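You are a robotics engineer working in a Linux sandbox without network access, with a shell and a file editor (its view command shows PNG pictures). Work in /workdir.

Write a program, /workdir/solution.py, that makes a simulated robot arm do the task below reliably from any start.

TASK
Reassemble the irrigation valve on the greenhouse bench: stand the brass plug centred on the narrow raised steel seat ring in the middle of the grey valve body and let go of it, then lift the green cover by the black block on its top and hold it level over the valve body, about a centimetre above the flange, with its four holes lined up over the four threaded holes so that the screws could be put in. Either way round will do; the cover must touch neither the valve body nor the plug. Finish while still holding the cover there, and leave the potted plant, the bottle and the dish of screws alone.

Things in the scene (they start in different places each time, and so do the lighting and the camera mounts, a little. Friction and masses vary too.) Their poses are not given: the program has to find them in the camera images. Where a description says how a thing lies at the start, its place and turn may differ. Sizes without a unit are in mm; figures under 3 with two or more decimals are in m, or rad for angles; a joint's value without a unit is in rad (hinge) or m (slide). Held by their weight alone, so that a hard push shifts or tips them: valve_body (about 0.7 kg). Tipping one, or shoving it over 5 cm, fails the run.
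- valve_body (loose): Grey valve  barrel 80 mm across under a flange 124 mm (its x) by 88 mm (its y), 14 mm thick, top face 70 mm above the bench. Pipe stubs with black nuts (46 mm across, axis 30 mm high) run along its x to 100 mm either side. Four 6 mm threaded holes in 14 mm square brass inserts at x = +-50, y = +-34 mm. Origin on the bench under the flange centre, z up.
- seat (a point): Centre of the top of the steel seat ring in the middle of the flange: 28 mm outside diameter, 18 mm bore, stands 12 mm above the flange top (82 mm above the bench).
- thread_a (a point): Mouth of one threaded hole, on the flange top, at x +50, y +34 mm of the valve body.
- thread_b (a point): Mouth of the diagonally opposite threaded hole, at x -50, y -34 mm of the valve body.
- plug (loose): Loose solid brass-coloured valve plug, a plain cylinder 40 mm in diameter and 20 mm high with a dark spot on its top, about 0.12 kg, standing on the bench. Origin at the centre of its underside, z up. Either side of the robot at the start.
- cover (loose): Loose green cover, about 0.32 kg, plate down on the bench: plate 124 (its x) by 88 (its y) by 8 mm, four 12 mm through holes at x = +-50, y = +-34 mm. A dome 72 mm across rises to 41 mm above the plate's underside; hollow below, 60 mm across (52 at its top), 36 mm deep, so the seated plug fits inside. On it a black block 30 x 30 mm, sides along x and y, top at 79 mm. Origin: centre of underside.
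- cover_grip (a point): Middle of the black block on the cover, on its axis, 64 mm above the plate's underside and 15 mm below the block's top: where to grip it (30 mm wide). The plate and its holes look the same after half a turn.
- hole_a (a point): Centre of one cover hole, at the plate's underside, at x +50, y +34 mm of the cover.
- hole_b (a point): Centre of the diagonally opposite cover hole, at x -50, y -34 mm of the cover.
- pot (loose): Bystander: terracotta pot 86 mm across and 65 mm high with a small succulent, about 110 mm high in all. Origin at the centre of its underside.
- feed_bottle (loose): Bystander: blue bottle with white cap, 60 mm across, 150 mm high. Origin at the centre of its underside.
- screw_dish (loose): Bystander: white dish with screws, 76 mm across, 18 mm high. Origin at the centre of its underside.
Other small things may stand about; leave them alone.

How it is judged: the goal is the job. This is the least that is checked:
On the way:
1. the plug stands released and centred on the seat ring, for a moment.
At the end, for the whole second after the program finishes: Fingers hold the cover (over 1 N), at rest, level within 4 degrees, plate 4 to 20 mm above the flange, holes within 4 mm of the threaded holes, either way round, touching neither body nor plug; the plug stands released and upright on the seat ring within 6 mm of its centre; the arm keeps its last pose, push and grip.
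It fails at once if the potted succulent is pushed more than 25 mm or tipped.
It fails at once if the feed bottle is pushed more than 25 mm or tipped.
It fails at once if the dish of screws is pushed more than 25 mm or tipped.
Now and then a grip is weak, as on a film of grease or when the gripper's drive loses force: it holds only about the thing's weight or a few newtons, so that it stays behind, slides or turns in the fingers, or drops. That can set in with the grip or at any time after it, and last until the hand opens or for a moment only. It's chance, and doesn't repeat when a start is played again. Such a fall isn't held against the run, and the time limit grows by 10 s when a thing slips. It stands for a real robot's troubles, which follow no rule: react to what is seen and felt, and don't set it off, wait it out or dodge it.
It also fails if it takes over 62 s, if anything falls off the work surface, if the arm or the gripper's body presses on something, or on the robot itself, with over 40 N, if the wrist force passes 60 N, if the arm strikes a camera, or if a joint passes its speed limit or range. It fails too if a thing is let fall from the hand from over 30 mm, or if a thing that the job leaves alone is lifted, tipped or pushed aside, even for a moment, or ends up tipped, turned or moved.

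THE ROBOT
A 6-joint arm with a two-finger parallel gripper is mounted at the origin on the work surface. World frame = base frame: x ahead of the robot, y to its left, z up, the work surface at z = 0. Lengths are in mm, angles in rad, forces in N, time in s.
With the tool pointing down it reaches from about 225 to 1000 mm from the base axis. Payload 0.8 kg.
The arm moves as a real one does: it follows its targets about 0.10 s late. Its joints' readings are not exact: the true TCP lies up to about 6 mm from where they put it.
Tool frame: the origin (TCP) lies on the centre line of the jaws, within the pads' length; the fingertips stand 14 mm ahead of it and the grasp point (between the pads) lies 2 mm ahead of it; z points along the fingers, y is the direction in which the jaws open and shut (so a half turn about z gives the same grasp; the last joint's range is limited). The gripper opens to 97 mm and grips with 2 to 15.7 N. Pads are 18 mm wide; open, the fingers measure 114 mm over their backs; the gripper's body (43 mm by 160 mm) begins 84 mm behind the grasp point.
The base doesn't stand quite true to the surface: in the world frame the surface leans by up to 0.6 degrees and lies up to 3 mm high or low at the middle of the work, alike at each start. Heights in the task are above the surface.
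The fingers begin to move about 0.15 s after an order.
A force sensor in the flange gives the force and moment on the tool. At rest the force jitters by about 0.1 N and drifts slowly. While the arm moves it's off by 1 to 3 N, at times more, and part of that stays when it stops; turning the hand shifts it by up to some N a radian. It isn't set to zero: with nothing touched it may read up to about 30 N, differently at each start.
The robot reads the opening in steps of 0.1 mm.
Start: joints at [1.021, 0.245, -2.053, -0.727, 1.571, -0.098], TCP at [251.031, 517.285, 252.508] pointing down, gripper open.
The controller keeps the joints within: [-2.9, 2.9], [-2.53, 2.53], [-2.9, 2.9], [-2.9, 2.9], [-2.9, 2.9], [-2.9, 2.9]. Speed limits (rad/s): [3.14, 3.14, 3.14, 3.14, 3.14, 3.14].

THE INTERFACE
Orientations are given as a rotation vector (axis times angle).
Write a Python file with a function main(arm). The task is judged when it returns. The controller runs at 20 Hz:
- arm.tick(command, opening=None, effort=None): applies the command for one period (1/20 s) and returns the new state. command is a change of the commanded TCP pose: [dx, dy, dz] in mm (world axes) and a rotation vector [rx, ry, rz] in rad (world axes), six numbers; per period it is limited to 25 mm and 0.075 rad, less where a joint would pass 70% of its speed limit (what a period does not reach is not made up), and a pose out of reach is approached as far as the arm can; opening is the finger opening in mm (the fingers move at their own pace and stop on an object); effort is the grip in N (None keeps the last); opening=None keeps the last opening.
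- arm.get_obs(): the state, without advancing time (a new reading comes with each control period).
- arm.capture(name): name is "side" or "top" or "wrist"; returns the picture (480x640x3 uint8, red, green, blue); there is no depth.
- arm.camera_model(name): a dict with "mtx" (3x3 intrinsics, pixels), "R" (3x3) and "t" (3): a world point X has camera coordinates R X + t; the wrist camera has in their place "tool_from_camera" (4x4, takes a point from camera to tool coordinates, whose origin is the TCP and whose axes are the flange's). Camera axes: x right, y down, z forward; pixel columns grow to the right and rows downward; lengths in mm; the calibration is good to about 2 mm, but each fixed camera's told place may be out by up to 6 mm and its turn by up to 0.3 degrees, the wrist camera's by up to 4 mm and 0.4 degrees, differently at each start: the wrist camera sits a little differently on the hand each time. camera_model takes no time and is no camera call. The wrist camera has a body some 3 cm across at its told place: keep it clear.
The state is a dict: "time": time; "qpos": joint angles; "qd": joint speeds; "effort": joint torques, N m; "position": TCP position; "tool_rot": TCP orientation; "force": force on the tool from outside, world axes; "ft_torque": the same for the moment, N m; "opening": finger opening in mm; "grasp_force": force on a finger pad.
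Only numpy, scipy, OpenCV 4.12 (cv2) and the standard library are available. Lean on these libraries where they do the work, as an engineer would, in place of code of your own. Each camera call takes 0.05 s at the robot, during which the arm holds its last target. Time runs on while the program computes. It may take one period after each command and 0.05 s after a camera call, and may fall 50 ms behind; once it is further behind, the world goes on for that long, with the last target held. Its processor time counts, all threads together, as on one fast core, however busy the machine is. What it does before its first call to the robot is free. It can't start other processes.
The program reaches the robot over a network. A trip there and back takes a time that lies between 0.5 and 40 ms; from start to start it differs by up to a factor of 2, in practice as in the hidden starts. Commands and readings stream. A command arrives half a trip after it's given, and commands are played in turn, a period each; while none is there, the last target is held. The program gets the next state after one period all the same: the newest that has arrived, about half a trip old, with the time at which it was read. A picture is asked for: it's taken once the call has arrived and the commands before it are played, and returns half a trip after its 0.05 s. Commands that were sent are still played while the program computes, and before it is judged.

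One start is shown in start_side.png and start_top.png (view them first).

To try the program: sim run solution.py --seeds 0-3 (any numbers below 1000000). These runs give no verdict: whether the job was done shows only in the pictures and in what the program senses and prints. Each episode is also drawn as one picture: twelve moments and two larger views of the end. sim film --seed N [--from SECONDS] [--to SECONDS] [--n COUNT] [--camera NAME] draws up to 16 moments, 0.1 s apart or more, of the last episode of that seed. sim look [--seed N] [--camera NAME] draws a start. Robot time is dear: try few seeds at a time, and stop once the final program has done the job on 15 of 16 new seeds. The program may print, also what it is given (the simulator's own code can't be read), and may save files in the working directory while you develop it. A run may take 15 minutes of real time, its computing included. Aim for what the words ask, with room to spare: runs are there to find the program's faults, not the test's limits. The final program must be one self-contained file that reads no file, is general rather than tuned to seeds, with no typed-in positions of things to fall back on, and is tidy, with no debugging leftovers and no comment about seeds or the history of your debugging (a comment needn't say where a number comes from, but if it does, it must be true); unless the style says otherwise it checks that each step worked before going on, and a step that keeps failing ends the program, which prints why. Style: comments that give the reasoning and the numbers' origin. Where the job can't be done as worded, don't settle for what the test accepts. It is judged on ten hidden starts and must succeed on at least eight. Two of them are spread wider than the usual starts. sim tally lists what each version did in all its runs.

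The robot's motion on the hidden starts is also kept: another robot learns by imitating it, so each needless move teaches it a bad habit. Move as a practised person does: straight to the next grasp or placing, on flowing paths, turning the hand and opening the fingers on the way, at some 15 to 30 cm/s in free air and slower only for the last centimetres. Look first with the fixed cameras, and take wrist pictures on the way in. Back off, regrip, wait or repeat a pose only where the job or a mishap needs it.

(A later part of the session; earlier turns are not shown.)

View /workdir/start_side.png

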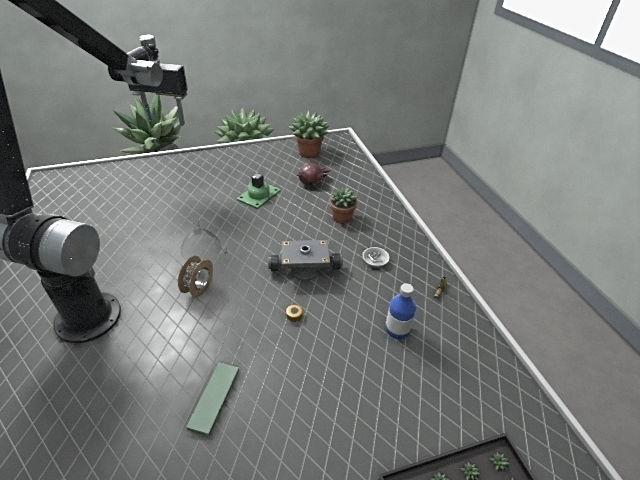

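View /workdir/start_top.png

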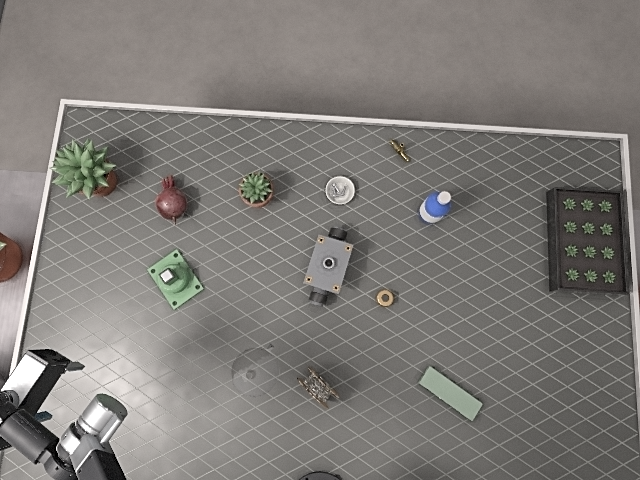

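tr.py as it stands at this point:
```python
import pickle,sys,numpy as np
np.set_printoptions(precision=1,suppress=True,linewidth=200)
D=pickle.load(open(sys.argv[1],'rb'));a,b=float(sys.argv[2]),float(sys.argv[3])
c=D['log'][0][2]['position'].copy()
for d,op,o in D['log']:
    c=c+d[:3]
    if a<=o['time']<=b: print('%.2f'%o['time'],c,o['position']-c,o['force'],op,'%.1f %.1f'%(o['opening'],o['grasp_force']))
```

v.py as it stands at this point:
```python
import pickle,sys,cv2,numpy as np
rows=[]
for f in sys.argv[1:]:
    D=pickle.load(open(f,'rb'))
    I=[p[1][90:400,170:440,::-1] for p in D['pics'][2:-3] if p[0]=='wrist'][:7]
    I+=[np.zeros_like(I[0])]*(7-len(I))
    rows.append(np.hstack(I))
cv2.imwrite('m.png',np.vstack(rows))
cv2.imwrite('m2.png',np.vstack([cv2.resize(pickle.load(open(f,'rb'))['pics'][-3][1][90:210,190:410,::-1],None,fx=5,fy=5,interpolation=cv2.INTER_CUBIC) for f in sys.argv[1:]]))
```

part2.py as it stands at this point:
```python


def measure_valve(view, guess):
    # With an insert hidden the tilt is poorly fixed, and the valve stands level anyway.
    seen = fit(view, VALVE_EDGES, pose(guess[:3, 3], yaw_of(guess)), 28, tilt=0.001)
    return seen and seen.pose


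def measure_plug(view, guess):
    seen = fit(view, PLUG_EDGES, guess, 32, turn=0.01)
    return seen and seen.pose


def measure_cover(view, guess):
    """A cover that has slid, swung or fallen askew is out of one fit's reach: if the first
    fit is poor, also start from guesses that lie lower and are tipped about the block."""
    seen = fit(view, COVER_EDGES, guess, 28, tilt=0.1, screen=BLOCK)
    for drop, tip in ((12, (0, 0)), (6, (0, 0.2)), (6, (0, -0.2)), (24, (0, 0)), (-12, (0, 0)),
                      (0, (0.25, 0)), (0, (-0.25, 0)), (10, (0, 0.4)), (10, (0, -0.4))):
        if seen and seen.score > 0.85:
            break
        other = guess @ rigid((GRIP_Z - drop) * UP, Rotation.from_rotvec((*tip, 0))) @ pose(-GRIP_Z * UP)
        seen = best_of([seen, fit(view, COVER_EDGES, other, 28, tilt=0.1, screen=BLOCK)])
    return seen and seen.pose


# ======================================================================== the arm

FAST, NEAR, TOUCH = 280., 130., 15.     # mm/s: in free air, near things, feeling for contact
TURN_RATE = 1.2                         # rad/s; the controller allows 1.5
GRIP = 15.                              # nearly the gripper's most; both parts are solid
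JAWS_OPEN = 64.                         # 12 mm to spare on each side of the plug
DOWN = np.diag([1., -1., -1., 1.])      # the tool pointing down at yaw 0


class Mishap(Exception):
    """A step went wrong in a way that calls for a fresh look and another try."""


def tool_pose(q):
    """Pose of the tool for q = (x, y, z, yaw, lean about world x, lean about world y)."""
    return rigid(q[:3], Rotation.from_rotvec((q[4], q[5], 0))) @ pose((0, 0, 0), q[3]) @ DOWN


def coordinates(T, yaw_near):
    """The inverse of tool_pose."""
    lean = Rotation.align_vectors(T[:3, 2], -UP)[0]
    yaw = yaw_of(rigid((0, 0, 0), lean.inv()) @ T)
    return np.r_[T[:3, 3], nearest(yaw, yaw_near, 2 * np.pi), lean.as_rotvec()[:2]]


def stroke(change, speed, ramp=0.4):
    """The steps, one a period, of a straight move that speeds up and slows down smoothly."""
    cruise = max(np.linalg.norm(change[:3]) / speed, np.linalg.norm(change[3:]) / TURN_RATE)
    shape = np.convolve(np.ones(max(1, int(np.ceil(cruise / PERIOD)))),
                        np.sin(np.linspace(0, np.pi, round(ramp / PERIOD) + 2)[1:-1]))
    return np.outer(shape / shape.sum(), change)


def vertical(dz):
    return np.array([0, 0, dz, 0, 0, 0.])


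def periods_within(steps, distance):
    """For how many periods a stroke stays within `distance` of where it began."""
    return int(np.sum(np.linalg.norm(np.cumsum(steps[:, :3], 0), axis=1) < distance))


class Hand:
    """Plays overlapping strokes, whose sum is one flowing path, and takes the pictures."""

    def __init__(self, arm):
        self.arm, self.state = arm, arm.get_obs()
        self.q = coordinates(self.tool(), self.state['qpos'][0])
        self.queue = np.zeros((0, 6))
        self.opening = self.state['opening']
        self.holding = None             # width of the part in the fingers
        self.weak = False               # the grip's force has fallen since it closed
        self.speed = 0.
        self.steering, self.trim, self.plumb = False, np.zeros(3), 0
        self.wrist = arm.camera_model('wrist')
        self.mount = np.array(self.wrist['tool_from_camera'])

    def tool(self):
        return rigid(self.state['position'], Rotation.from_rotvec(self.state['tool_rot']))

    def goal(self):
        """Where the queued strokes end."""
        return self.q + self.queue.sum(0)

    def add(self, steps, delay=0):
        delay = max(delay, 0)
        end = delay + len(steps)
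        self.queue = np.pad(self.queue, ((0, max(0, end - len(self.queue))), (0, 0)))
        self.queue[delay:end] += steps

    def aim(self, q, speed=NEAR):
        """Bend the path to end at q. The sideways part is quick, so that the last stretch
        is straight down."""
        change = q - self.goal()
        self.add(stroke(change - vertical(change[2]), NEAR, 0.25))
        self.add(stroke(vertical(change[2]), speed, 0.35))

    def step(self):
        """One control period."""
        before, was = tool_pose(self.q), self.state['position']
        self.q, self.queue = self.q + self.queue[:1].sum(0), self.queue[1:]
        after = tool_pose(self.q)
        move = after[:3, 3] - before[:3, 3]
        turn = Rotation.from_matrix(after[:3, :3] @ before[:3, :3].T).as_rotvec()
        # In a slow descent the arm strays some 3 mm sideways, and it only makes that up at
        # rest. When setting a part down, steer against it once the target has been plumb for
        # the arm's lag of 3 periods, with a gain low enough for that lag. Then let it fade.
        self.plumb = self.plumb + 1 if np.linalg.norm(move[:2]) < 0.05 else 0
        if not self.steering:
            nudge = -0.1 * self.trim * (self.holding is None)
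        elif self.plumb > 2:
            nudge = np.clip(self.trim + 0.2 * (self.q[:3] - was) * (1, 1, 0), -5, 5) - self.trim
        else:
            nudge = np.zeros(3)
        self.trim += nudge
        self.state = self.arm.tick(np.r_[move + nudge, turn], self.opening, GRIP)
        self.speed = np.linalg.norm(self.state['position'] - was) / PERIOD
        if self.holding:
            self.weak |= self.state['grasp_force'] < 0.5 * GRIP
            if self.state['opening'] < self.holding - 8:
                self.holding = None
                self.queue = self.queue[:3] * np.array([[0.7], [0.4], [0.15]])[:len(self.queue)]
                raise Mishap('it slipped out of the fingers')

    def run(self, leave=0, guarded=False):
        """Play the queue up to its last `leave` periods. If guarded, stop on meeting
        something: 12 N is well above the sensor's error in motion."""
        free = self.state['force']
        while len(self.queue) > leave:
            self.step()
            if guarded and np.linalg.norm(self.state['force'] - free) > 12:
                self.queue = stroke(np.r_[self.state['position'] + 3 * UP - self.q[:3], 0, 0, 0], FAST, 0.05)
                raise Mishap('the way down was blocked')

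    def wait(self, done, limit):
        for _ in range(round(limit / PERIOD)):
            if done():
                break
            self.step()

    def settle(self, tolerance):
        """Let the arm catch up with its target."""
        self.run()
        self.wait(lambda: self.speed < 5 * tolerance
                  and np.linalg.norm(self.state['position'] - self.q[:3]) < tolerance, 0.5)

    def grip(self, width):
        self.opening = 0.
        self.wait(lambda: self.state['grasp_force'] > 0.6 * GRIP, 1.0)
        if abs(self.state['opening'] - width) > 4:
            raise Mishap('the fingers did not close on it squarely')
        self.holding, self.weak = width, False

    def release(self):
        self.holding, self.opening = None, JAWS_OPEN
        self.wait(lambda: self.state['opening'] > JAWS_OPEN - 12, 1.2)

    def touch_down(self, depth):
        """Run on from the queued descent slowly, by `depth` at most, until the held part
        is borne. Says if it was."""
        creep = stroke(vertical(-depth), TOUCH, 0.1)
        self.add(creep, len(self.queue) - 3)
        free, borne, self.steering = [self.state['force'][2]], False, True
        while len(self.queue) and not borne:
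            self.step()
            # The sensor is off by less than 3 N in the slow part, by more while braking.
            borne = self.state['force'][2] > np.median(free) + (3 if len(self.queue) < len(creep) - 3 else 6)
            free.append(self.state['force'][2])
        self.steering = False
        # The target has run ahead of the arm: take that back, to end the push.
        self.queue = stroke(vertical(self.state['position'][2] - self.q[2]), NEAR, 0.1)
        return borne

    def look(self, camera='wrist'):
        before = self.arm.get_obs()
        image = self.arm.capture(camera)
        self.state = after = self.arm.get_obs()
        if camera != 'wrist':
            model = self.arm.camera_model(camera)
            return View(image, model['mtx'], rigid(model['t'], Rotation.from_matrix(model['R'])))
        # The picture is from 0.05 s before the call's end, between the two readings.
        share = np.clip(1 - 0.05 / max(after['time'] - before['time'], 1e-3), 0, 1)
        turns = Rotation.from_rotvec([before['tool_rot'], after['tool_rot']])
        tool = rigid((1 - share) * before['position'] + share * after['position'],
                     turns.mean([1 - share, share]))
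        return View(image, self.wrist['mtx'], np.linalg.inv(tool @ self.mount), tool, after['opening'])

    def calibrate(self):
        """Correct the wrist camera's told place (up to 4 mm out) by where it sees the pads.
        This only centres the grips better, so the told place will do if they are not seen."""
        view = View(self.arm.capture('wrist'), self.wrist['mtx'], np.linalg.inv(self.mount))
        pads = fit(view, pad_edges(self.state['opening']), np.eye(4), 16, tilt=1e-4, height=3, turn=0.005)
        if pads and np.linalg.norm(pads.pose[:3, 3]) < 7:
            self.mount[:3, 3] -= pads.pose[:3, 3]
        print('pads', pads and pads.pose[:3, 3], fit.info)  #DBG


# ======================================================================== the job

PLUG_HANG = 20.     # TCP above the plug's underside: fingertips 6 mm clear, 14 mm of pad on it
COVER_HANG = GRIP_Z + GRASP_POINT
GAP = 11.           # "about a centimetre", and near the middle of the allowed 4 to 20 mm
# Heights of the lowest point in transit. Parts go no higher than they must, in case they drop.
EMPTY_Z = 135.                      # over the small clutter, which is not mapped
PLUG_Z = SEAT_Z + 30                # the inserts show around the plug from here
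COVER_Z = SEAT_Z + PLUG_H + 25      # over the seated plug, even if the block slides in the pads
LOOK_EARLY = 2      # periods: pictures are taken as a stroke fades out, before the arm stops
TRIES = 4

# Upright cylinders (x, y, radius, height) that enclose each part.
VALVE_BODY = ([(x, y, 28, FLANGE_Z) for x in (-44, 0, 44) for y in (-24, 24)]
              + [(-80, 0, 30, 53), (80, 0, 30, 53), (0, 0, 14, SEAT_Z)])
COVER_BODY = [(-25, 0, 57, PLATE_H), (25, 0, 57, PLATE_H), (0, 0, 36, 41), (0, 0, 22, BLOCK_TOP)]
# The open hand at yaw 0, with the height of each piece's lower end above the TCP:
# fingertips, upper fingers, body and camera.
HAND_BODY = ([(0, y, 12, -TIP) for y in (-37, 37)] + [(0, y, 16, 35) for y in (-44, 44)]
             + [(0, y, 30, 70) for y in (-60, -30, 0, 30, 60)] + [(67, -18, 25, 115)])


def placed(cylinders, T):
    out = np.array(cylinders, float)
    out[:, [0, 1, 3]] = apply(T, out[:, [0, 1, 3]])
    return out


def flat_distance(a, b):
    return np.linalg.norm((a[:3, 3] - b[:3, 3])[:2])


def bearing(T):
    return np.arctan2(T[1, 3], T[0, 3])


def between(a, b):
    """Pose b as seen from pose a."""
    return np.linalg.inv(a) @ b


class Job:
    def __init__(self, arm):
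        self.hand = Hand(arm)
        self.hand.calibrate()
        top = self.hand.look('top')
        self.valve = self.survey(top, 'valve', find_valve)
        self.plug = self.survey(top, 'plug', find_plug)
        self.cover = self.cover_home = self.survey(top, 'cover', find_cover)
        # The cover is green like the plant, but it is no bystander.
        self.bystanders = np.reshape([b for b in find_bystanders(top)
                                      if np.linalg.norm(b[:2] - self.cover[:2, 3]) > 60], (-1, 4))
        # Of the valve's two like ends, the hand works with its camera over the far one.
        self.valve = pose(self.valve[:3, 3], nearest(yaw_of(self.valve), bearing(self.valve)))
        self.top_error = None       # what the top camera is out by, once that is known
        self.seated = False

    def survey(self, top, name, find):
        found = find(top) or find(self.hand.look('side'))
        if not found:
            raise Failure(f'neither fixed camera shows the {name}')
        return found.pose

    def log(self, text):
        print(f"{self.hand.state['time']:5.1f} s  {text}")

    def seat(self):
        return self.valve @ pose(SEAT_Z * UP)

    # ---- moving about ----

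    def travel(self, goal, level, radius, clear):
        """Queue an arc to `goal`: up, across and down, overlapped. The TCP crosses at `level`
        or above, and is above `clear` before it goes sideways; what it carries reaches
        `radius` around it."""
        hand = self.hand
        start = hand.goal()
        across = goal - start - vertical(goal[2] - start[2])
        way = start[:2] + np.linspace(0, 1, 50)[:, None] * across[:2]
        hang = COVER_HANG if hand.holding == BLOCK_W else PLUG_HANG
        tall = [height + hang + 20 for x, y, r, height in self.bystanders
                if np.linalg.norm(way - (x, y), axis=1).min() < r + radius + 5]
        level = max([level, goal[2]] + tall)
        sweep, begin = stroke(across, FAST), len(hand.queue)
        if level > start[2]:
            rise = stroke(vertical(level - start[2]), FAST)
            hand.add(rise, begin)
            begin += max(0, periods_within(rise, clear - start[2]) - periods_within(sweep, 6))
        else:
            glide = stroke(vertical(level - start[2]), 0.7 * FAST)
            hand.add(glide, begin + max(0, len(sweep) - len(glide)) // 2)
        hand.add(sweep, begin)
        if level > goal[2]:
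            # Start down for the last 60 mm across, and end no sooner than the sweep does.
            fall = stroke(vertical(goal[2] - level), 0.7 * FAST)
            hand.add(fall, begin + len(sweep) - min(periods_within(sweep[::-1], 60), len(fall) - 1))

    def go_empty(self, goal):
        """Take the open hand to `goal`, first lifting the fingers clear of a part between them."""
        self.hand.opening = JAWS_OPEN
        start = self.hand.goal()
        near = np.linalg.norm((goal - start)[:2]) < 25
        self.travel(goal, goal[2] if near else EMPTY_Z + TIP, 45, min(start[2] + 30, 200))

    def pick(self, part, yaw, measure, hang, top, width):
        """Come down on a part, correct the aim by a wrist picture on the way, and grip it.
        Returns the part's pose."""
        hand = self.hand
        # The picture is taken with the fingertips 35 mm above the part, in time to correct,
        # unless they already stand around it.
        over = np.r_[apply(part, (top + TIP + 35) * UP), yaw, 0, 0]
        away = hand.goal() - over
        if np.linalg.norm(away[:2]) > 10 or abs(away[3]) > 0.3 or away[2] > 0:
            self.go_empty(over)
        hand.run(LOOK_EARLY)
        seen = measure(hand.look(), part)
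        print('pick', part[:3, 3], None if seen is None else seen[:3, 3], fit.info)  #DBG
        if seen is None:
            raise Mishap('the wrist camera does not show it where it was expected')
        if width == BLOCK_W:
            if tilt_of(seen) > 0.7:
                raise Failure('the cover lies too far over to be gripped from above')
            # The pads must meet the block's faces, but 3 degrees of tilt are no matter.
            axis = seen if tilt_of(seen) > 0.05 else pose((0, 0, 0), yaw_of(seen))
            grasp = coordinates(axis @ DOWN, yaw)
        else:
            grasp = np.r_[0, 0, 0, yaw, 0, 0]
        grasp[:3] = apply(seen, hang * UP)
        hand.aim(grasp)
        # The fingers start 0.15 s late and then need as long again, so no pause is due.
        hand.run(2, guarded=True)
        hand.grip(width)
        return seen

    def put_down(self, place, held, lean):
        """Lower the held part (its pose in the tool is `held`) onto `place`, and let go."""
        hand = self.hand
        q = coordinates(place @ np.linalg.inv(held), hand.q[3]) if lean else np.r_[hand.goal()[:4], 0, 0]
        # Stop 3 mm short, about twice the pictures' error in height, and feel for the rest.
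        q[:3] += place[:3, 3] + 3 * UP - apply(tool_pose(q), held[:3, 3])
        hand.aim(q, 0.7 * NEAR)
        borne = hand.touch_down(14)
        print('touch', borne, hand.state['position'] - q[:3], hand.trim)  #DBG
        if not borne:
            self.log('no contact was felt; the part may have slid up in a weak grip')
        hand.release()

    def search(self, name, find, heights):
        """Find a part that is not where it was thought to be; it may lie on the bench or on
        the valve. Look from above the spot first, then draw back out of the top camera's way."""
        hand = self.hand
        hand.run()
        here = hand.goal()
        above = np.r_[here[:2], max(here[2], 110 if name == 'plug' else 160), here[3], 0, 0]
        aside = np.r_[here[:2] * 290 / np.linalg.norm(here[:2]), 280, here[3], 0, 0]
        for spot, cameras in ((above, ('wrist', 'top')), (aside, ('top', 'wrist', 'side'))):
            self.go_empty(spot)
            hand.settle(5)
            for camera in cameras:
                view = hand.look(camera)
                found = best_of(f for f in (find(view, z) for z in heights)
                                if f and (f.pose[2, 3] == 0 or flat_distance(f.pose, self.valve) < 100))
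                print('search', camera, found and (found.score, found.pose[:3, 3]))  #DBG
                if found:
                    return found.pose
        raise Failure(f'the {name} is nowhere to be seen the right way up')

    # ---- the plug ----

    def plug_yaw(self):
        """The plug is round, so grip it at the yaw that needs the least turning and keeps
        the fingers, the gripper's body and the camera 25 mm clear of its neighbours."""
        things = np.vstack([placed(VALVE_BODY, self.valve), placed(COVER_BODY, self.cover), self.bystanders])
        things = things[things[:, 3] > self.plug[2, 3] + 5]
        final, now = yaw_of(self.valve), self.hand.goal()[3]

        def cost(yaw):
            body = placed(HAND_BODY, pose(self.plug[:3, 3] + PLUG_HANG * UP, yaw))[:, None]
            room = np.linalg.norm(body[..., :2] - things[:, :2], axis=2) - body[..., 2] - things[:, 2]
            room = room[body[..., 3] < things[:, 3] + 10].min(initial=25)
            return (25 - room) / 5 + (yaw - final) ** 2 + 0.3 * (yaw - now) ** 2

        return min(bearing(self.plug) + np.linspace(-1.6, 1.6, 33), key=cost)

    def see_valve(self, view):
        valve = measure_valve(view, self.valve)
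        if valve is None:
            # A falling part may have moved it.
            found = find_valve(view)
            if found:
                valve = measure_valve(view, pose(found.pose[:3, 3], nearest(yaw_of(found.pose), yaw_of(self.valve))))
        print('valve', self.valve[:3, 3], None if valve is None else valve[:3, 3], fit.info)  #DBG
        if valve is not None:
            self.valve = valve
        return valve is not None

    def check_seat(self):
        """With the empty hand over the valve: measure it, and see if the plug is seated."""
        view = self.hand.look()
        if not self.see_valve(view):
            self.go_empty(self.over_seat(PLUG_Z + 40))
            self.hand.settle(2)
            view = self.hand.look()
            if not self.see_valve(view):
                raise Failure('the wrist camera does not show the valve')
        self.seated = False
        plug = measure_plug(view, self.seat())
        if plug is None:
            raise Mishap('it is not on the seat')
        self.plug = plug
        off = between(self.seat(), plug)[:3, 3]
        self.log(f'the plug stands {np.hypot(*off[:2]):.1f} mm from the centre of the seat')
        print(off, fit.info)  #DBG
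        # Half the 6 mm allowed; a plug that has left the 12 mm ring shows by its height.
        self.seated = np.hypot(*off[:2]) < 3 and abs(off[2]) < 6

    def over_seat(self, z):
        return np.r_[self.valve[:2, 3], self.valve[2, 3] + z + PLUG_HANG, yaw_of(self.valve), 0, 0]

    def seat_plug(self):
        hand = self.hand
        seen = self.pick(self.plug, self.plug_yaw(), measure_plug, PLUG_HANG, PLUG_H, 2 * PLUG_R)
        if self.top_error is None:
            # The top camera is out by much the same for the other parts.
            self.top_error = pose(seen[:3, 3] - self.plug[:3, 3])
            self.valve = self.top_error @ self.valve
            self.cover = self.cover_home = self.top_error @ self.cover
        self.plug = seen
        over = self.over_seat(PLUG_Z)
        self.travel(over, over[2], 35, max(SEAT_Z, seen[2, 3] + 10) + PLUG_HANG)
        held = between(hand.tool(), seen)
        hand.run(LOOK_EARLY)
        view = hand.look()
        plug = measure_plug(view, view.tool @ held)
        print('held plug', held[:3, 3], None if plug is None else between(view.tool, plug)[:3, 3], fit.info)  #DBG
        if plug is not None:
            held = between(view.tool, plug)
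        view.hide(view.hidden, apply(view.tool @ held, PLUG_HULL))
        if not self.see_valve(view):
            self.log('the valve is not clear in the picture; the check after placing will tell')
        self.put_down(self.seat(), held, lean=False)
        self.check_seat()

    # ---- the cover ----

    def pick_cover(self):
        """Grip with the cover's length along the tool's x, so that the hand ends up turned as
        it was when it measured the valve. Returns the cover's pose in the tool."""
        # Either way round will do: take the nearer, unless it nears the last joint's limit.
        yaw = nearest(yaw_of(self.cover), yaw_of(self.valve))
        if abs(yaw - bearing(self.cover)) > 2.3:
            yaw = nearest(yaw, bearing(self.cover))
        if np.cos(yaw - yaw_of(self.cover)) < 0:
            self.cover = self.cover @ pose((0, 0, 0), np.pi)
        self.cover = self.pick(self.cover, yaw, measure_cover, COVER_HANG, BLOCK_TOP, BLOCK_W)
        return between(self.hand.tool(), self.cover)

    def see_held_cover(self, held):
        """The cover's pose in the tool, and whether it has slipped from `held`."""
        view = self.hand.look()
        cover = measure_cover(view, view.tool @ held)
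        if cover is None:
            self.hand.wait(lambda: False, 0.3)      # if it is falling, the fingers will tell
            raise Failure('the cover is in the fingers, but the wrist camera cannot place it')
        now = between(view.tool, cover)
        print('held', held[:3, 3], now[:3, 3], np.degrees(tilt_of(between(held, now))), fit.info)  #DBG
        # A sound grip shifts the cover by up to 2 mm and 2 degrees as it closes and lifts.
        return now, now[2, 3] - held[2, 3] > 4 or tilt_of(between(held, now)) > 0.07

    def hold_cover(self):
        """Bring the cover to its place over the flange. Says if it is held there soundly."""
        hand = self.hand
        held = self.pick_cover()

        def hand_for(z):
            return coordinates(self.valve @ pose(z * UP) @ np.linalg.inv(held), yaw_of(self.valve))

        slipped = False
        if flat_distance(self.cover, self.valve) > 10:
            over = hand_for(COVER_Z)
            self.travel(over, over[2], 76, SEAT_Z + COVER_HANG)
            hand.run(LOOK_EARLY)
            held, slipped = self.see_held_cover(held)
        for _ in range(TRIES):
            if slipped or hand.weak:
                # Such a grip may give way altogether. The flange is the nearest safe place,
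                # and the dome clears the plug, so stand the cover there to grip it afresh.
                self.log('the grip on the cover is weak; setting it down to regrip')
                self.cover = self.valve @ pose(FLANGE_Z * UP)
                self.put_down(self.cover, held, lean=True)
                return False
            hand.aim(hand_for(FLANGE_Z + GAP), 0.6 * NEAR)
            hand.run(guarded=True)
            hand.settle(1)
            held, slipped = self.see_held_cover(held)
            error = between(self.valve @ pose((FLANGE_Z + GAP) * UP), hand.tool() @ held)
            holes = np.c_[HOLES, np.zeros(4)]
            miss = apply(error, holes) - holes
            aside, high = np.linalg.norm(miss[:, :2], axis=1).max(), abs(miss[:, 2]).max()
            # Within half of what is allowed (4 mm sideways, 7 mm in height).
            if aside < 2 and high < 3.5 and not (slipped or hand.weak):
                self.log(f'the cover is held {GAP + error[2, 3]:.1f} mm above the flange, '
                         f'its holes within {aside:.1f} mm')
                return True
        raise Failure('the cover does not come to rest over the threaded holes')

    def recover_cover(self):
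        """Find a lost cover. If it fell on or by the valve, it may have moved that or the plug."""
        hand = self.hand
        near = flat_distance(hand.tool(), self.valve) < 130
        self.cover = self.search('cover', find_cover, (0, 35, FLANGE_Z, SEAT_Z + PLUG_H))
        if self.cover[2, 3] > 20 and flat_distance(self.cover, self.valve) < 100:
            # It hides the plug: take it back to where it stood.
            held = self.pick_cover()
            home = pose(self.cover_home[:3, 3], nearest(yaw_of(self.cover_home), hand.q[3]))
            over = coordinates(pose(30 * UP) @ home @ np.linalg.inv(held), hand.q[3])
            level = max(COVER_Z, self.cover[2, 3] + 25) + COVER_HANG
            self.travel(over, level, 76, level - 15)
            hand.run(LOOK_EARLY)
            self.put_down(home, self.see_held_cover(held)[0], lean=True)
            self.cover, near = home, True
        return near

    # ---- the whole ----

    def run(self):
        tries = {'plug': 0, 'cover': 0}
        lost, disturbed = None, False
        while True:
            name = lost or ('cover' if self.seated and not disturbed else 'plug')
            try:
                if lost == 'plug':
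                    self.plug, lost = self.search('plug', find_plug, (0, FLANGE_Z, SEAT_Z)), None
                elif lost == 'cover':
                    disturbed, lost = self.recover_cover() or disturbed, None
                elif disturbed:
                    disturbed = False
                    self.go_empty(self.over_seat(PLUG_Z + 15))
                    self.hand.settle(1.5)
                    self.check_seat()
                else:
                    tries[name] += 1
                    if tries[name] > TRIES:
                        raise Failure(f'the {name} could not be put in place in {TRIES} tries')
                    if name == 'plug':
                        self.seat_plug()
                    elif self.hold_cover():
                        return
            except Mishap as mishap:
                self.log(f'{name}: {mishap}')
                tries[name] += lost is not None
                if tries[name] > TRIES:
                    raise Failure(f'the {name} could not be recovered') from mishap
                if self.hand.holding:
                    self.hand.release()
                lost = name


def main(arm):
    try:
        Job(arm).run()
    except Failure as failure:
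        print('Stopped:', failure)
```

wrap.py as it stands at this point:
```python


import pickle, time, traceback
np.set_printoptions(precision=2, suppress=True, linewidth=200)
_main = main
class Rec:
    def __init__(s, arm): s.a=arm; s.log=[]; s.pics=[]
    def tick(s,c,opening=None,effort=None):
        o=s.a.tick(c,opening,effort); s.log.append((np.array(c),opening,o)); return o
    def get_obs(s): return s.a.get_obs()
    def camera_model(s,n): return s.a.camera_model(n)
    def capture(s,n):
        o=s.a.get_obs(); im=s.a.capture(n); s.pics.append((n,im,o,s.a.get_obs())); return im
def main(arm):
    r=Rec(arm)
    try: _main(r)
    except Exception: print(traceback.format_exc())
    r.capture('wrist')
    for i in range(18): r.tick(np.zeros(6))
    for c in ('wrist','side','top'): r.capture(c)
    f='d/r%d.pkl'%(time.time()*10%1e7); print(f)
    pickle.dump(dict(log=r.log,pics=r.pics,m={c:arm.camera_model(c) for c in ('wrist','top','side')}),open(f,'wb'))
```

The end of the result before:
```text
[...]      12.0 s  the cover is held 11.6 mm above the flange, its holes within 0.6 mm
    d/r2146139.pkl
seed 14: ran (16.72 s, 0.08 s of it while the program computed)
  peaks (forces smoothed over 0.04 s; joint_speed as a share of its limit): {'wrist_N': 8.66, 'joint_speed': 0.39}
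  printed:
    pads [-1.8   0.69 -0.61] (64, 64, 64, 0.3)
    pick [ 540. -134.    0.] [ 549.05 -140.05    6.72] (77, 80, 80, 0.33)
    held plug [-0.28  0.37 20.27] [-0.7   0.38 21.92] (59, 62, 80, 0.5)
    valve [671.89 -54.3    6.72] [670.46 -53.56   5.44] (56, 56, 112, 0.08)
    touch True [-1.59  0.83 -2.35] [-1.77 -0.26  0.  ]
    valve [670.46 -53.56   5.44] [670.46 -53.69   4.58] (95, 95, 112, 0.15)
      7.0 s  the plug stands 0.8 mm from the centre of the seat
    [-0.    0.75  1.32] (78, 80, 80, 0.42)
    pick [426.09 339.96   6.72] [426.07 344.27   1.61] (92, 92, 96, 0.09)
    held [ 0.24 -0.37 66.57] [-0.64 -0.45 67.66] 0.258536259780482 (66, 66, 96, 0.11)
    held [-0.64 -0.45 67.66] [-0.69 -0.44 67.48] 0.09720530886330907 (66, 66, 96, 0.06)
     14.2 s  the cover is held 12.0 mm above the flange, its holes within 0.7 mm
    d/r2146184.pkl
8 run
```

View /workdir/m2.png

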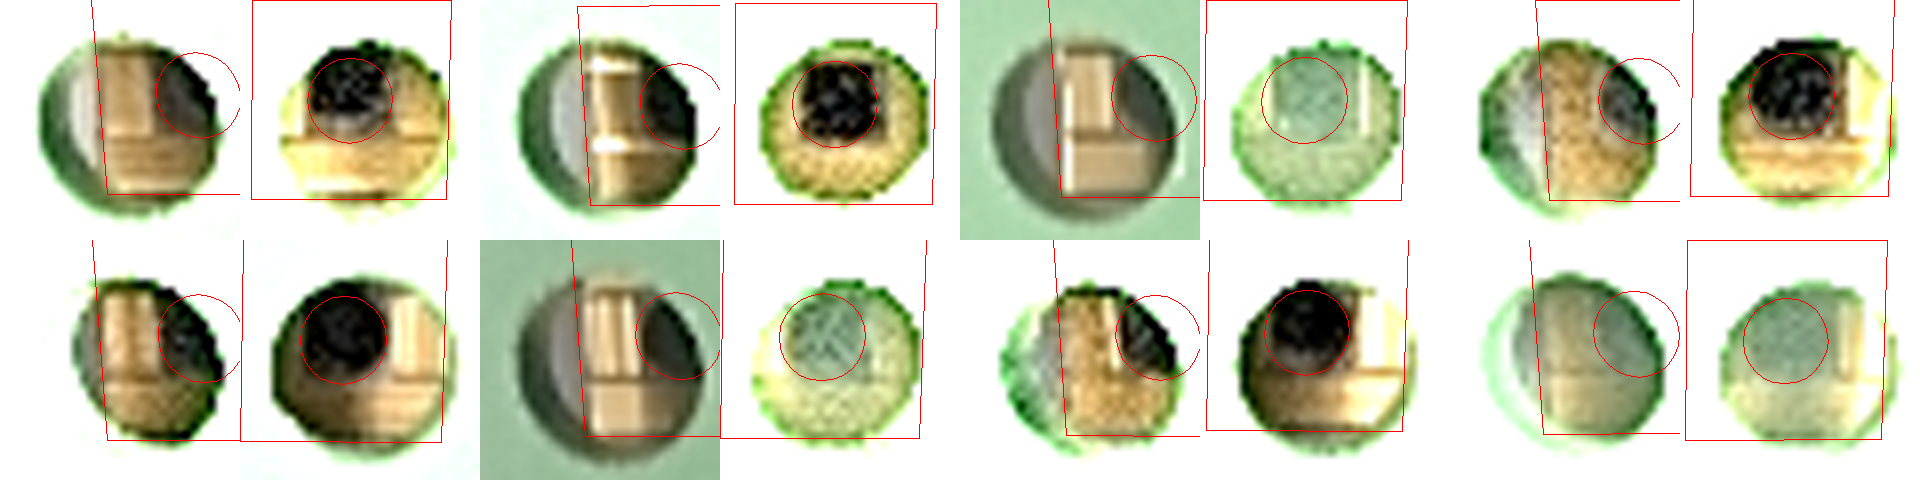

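```bash
cd /workdir; python3 - <<'E'
s=open('part2.py').read()
def rep(a,b):
    global s
    assert s.count(a)==1,a
    s=s.replace(a,b)
a=s.index('    def grip(self');b=s.index('    def release(')
s=s[:a]+'''    def grip(self, width):
        """Close on a part. If the force does not come, let go where it stands and close again."""
        for _ in range(2):
            self.opening = 0.
            self.wait(lambda: self.state['grasp_force'] > 0.6 * GRIP, 0.9)
            if abs(self.state['opening'] - width) > 4:
                raise Mishap('the fingers did not close on it squarely')
            if self.state['grasp_force'] > 0.6 * GRIP:
                self.holding, self.weak = width, False
                return
            self.release()
        raise Mishap('the grip has no force')

'''+s[b:]
rep("< 3 and abs(off[2])","< 3.5 and abs(off[2])")
rep("# Half the 6 mm allowed;","# Well inside the 6 mm allowed;")
open('part2.py','w').write(s)
s=open('wrap.py').read()
rep('''        o=s.a.tick(c,opening,effort);''','''        if FAULT and s.log:
            kind,w,delay=FAULT; o=s.log[-1][2]
            if s.t0 is None and o['grasp_force']>9 and abs(o['opening']-w)<3: s.t0=o['time']
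            if s.t0 is not None and not s.over and o['time']>=s.t0+delay:
                if opening: s.over=True
                elif kind=='drop':
                    if o['time']<s.t0+delay+0.22: opening=w+3
                    else: s.over=True
                else: effort=2.
        o=s.a.tick(c,opening,effort);''')
rep("s.pics=[]\n","s.pics=[]; s.t0=None; s.over=False\n")
s+="FAULT=None\n"
open('wrap.py','w').write(s)
E
cat > ft.sh <<'E'
# usage: ft.sh seed kind width delay
f=f_$1.py; cat part1.py part2.py wrap.py > $f; echo "FAULT=('$2',$3,$4)" >> $f
echo "== $*" > f_$1.txt; sim run $f --seeds $1 >> f_$1.txt 2>&1
E
mv d/r* d/old
sh ft.sh 15 drop 39 0; sh ft.sh 16 drop 39 0.8; sh ft.sh 17 weak 30 0.6; sh ft.sh 18 drop 30 0.7; cat f_1[5-8].txt
```

```text
== 15 drop 39 0
seed 15: ran (18.95 s, 0.16 s of it while the program computed)
  peaks (forces smoothed over 0.04 s; joint_speed as a share of its limit): {'wrist_N': 13.66, 'joint_speed': 0.35}
  printed:
    pads [ 0.31 -3.9  -2.59] (54, 64, 64, 0.4)
    pick [ 420. -254.    0.] [ 425.37 -259.24    4.41] (80, 80, 80, 0.28)
      5.3 s  plug: it slipped out of the fingers
    search wrist (np.float32(0.9624447), array([ 424., -258.,    0.]))
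    pick [ 424. -258.    0.] [ 424.65 -259.02    4.17] (80, 80, 80, 0.32)
    held plug [ 0.4   0.63 20.47] [ 0.69  0.51 19.94] (58, 60, 80, 0.49)
    valve [497.43 -35.78   4.41] [498.04 -31.87   3.51] (47, 58, 112, 0.37)
    touch True [-1.18  0.77 -2.28] [-1.58 -0.18  0.  ]
    valve [498.04 -31.87   3.51] [497.39 -34.09   2.83] (89, 90, 112, 0.16)
     10.9 s  the plug stands 2.7 mm from the centre of the seat
    [-0.85  2.54  1.32] (79, 80, 80, 0.4)
    pick [460.12 221.4    4.41] [460.77 227.33   1.2 ] (92, 92, 96, 0.15)
    held [-0.15 -0.   66.74] [ 0.71 -0.4  67.14] 0.35338132611572676 (60, 61, 96, 0.08)
    held [ 0.71 -0.4  67.14] [ 0.65 -0.45 66.82] 0.16161880900367592 (60, 61, 96, 0.06)
     16.4 s  the cover is held 12.0 mm above the flange, its holes within 0.6 mm
    d/r2147090.pkl
seed 15 drawn, picture: /workdir/pics/film_28_15.png
1 run
== 16 drop 39 0.8
seed 16: ran (13.79 s, 0.3 s of it while the program computed)
  peaks (forces smoothed over 0.04 s; joint_speed as a share of its limit): {'wrist_N': 2.4, 'joint_speed': 0.3}
  printed:
    pads [-2.37 -0.85 -2.01] (64, 64, 64, 0.21)
    pick [550. 258.   0.] [560.14 265.45   4.86] (76, 80, 80, 0.32)
    held plug [-0.11  0.23 20.26] None (76, 80, 80, 0.32)
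    valve [640.33 104.79   4.86] [638.75 102.05   3.36] (81, 84, 112, 0.15)
      4.9 s  plug: it slipped out of the fingers
    search wrist (np.float32(0.85488755), array([638., 220.,   0.]))
    pick [638. 220.   0.] None (41, 80, 80, 0.26)
      7.2 s  plug: the wrist camera does not show it where it was expected
    search wrist (np.float32(0.85168856), array([638., 222.,   0.]))
    pick [638. 222.   0.] None (42, 80, 80, 0.21)
      8.8 s  plug: the wrist camera does not show it where it was expected
    search wrist (np.float32(0.85138106), array([638., 222.,   0.]))
    pick [638. 222.   0.] None (42, 80, 80, 0.22)
     10.3 s  plug: the wrist camera does not show it where it was expected
    search wrist (np.float32(0.8509753), array([638., 222.,   0.]))
    Stopped: the plug could not be put in place in 4 tries
    d/r2147447.pkl
seed 16 drawn, picture: /workdir/pics/film_29_16.png
1 run
== 17 weak 30 0.6
seed 17: ran (20.13 s, 0.13 s of it while the program computed)
  peaks (forces smoothed over 0.04 s; joint_speed as a share of its limit): {'wrist_N': 11.7, 'joint_speed': 0.37}
  printed:
    pads [ 2.41 -0.9  -2.22] (63, 64, 64, 0.15)
    pick [ 622. -276.    0.] [ 634.56 -285.46    8.48] (78, 80, 80, 0.3)
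    held plug [ 0.01  0.38 20.32] [-0.34  0.27 22.39] (54, 61, 80, 0.49)
    valve [517.69 -11.71   8.48] [517.37 -10.48   4.03] (65, 65, 112, 0.17)
    touch True [-0.35  0.39 -3.35] [ 0.01 -0.7   0.  ]
    valve [517.37 -10.48   4.03] [517.55  -9.64   3.2 ] (100, 100, 112, 0.17)
      8.3 s  the plug stands 1.7 mm from the centre of the seat
    [ 1.54 -0.74  0.92] (79, 80, 80, 0.52)
    pick [498.5  286.     8.48] [498.25 291.65   2.08] (96, 96, 96, 0.11)
     12.6 s  cover: it slipped out of the fingers
    search wrist (np.float64(2.1372519316271448), array([476.81, 101.07,   0.  ]))
    pick [476.81 101.07   0.  ] [478.22  99.83   3.83] (92, 92, 96, 0.19)
    held [ 0.83  0.67 66.76] [-3.41  0.15 68.69] 2.840797978561621 (69, 69, 96, 0.16)
    held [-3.41  0.15 68.69] [-3.42  0.14 68.63] 0.04829522645415458 (69, 69, 96, 0.14)
     17.6 s  the cover is held 11.7 mm above the flange, its holes within 0.6 mm
    d/r2147917.pkl
seed 17 drawn, picture: /workdir/pics/film_30_17.png
1 run
== 18 drop 30 0.7
seed 18: ran (21.39 s, 0.19 s of it while the program computed)
  peaks (forces smoothed over 0.04 s; joint_speed as a share of its limit): {'wrist_N': 8.66, 'joint_speed': 0.29}
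  printed:
    pads [-2.43  0.34 -2.67] (64, 64, 64, 0.22)
    pick [ 574. -310.    0.] [ 579.32 -317.67    6.79] (80, 80, 80, 0.33)
    held plug [-0.06  0.37 20.27] [ 0.76  0.46 26.78] (60, 62, 80, 0.43)
    valve [500.51  69.26   6.79] [500.38  75.49   2.49] (70, 71, 112, 0.48)
    touch True [-0.7   0.36 -1.4 ] [-0.67 -0.21  0.  ]
    valve [500.38  75.49   2.49] [500.47  75.46   2.26] (96, 97, 112, 0.35)
      8.5 s  the plug stands 0.8 mm from the centre of the seat
    [0.61 0.55 2.15] (76, 80, 80, 0.39)
    pick [502.24 288.89   6.79] [501.9  296.69   2.95] (96, 96, 96, 0.09)
     12.4 s  cover: it slipped out of the fingers
    search wrist None
    search top (np.float64(2.1962471730077344), array([486.63, 214.76,   0.  ]))
    valve [500.47  75.46   2.26] [500.4   75.52   2.43] (101, 101, 112, 0.32)
     14.4 s  the plug stands 0.6 mm from the centre of the seat
    [0.42 0.36 3.04] (79, 80, 80, 0.27)
    pick [486.63 214.76   0.  ] [492.7  213.63   2.67] (96, 96, 96, 0.15)
    held [ 1.29  0.68 66.62] [ 0.75 -0.16 68.12] 0.3358281273640797 (64, 64, 96, 0.14)
    held [ 0.75 -0.16 68.12] [ 0.91 -0.11 68.02] 0.032366487371085835 (64, 64, 96, 0.1)
     18.9 s  the cover is held 11.7 mm above the flange, its holes within 0.6 mm
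    d/r2148544.pkl
seed 18 drawn, picture: /workdir/pics/film_31_18.png
1 run
```

```bash
cd /workdir; sim film --seed 16 --from 3.8 --to 5.4 --n 16 --camera wrist; python3 tr.py d/r2147917.pkl 11.0 12.8;  python3 tr.py d/r2148544.pkl 4.4 7.6 | awk '{print $1,$(NF-1),$NF}' | tr '\n' ';'; python3 v.py d/r2147447.pkl d/r2147917.pkl d/r2148544.pkl d/r2147090.pkl
```

View /workdir/m.png

```text
picture: /workdir/pics/part_0_16.png
11.00 [497.1 292.   68.1] [1.3 0.8 2.1] [ 9.5  1.3 -2.8] 0.0 64.0 0.0
11.05 [497.1 292.   68.1] [1.  0.6 1. ] [ 9.1  1.2 -2.5] 0.0 63.8 0.0
11.10 [497.1 292.   68.1] [0.9 0.6 0.8] [ 9.4  1.3 -2.3] 0.0 59.9 0.0
11.15 [497.1 292.   68.1] [0.9 0.6 0.8] [ 9.3  1.2 -2.3] 0.0 53.8 0.0
11.20 [497.1 292.   68.1] [0.8 0.6 0.7] [ 9.3  1.3 -2.2] 0.0 46.8 0.0
11.25 [497.1 292.   68.1] [0.7 0.5 0.7] [ 9.2  1.1 -2.1] 0.0 39.5 0.0
11.30 [497.1 292.   68.1] [0.6 0.5 0.6] [ 9.5  1.3 -2.3] 0.0 32.2 0.0
11.35 [497.1 292.   68.1] [0.5 0.4 0.6] [ 9.9 -0.1 -2. ] 0.0 29.9 15.0
11.40 [497.1 292.   68.8] [ 0.5  0.5 -0.2] [ 8.7  1.  -1.6] 0.0 29.9 15.0
11.45 [497.1 292.   71.1] [ 0.5  0.5 -2.4] [ 9.2  1.  -1.7] 0.0 29.9 15.0
11.50 [497.1 292.   75.3] [ 0.5  0.5 -6.6] [ 8.8  1.2 -1.7] 0.0 29.9 15.0
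11.55 [497.1 292.   81.7] [  0.3   0.3 -13. ] [10.5  1.6 -3.6] 0.0 29.9 15.0
11.60 [497.1 292.   90.4] [ -1.3  -0.4 -21. ] [ 8.5  0.6 -7.6] 0.0 29.9 15.0
11.65 [497.1 292.  101. ] [ -2.5  -0.9 -28.1] [ 7.9 -0.6 -7.5] 0.0 29.9 15.0
11.70 [497.1 292.  113.1] [ -3.1  -1.2 -33.4] [ 9.1  0.6 -7.6] 0.0 29.9 15.0
11.75 [497.1 291.1 126. ] [ -4.2  -0.9 -37.6] [ 9.   1.7 -7.5] 0.0 29.9 15.0
11.80 [497.3 288.7 138.9] [ -5.9   0.8 -40.4] [ 9.3  0.6 -7.8] 0.0 29.9 15.0
11.85 [497.6 284.3 151.7] [ -7.3   4.8 -41.7] [ 9.6  0.7 -7.1] 0.0 29.9 15.0
11.90 [498.  277.4 163.8] [ -8.2  11.4 -41. ] [ 9.5  2.1 -7.1] 0.0 29.9 15.0
11.95 [498.6 268.2 174.5] [ -8.7  18.8 -38.5] [ 9.2  3.3 -6.8] 0.0 29.9 15.0
12.00 [499.3 256.9 183.1] [ -8.9  25.7 -34.3] [ 8.9  1.  -5.1] 0.0 30.0 2.0
12.05 [500.2 244.  189.6] [ -8.9  31.7 -28.7] [ 8.7  0.9 -5.2] 0.0 30.1 2.0
12.10 [501.1 230.3 193.8] [ -7.5  36.6 -21.6] [10.2 -0.2 -6. ] 0.0 30.0 2.0
12.15 [501.9 216.6 196. ] [ -5.3  39.9 -13.9] [ 9.6  1.6 -5.6] 0.0 30.0 2.0
12.20 [502.8 202.9 196.8] [-4.  41.2 -7.6] [10.   0.9 -6.7] 0.0 30.0 2.0
12.25 [503.7 189.2 196.8] [-3.7 41.4 -3.5] [ 9.3  1.8 -6.2] 0.0 30.0 2.0
12.30 [504.6 175.5 196.8] [-3.7 41.2 -1.7] [10.2  2.1 -6.3] 0.0 30.0 2.0
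12.35 [505.5 161.8 196.8] [-4.  41.  -1.4] [10.8 -0.2 -6. ] 0.0 30.0 2.0
12.40 [506.3 148.1 196.8] [-4.7 40.8 -1.9] [ 9.4 -0.6 -8. ] 0.0 30.0 2.0
12.45 [507.2 134.4 196.8] [-5.  40.7 -2.4] [ 9.9 -0.2 -7.7] 0.0 30.0 2.0
12.50 [508.1 120.8 196.8] [-5.  40.7 -2.6] [ 8.5  0.3 -5.9] 0.0 30.0 2.0
12.55 [509.  107.1 196.8] [-5.  40.7 -2.7] [ 7.9  1.9 -6. ] 0.0 29.9 2.0
12.60 [509.9  93.4 196.8] [-4.4 40.8 -2.2] [ 7.5  0.6 -1.9] 0.0 20.4 0.0
12.65 [510.5  83.8 196.8] [-3.3 36.9 -1.5] [ 8.4 -0.1 -2.1] 0.0 7.7 0.0
12.70 [510.8  78.3 196.8] [-2.5 29.  -1.1] [10.3  0.8 -1.8] 0.0 2.7 0.0
12.75 [511.   76.2 196.8] [-1.8 19.5 -1.1] [10.7  0.4 -1.5] 0.0 1.0 0.0
12.80 [511.   76.2 196.8] [-1.3 11.2 -1. ] [10.   0.5 -1.5] 64.0 0.4 0.0
4.40 64.0 0.0;4.45 64.0 0.0;4.50 64.0 0.0;4.55 64.0 0.0;4.60 64.0 0.0;4.65 64.0 0.0;4.70 64.0 0.0;4.75 64.0 0.0;4.80 64.0 0.0;4.85 64.0 0.0;4.90 64.0 0.0;4.95 63.4 0.0;5.00 59.0 0.0;5.05 52.6 0.0;5.10 45.6 0.0;5.15 38.6 13.9;5.20 38.6 15.0;5.25 38.6 15.0;5.30 38.6 15.0;5.35 38.6 15.0;5.40 38.6 15.0;5.45 38.6 15.0;5.50 38.6 15.0;5.55 38.6 15.0;5.60 38.6 15.0;5.65 38.7 8.2;5.70 38.1 15.0;5.75 38.0 15.0;5.80 38.0 15.0;5.85 38.0 15.0;5.90 38.0 15.0;5.95 38.0 15.0;6.00 38.0 15.0;6.05 38.0 15.0;6.10 38.0 15.0;6.15 38.0 15.0;6.20 38.0 15.0;6.25 38.0 15.0;6.30 38.0 15.0;6.35 38.0 15.0;6.40 38.0 15.0;6.45 38.0 15.0;6.50 38.0 15.0;6.55 38.0 15.0;6.60 38.0 15.0;6.65 38.0 15.0;6.70 38.0 15.0;6.75 38.0 15.0;6.80 38.0 15.0;6.85 38.0 15.0;6.90 38.0 15.0;6.95 38.0 15.0;7.00 38.0 15.0;7.05 38.0 15.0;7.10 38.0 15.0;7.15 38.0 15.0;7.20 38.0 15.0;7.33 38.0 15.0;7.38 38.0 15.0;7.43 38.0 15.0;7.48 38.0 15.0;7.53 38.0 15.0;7.58 38.0 15.0;
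```

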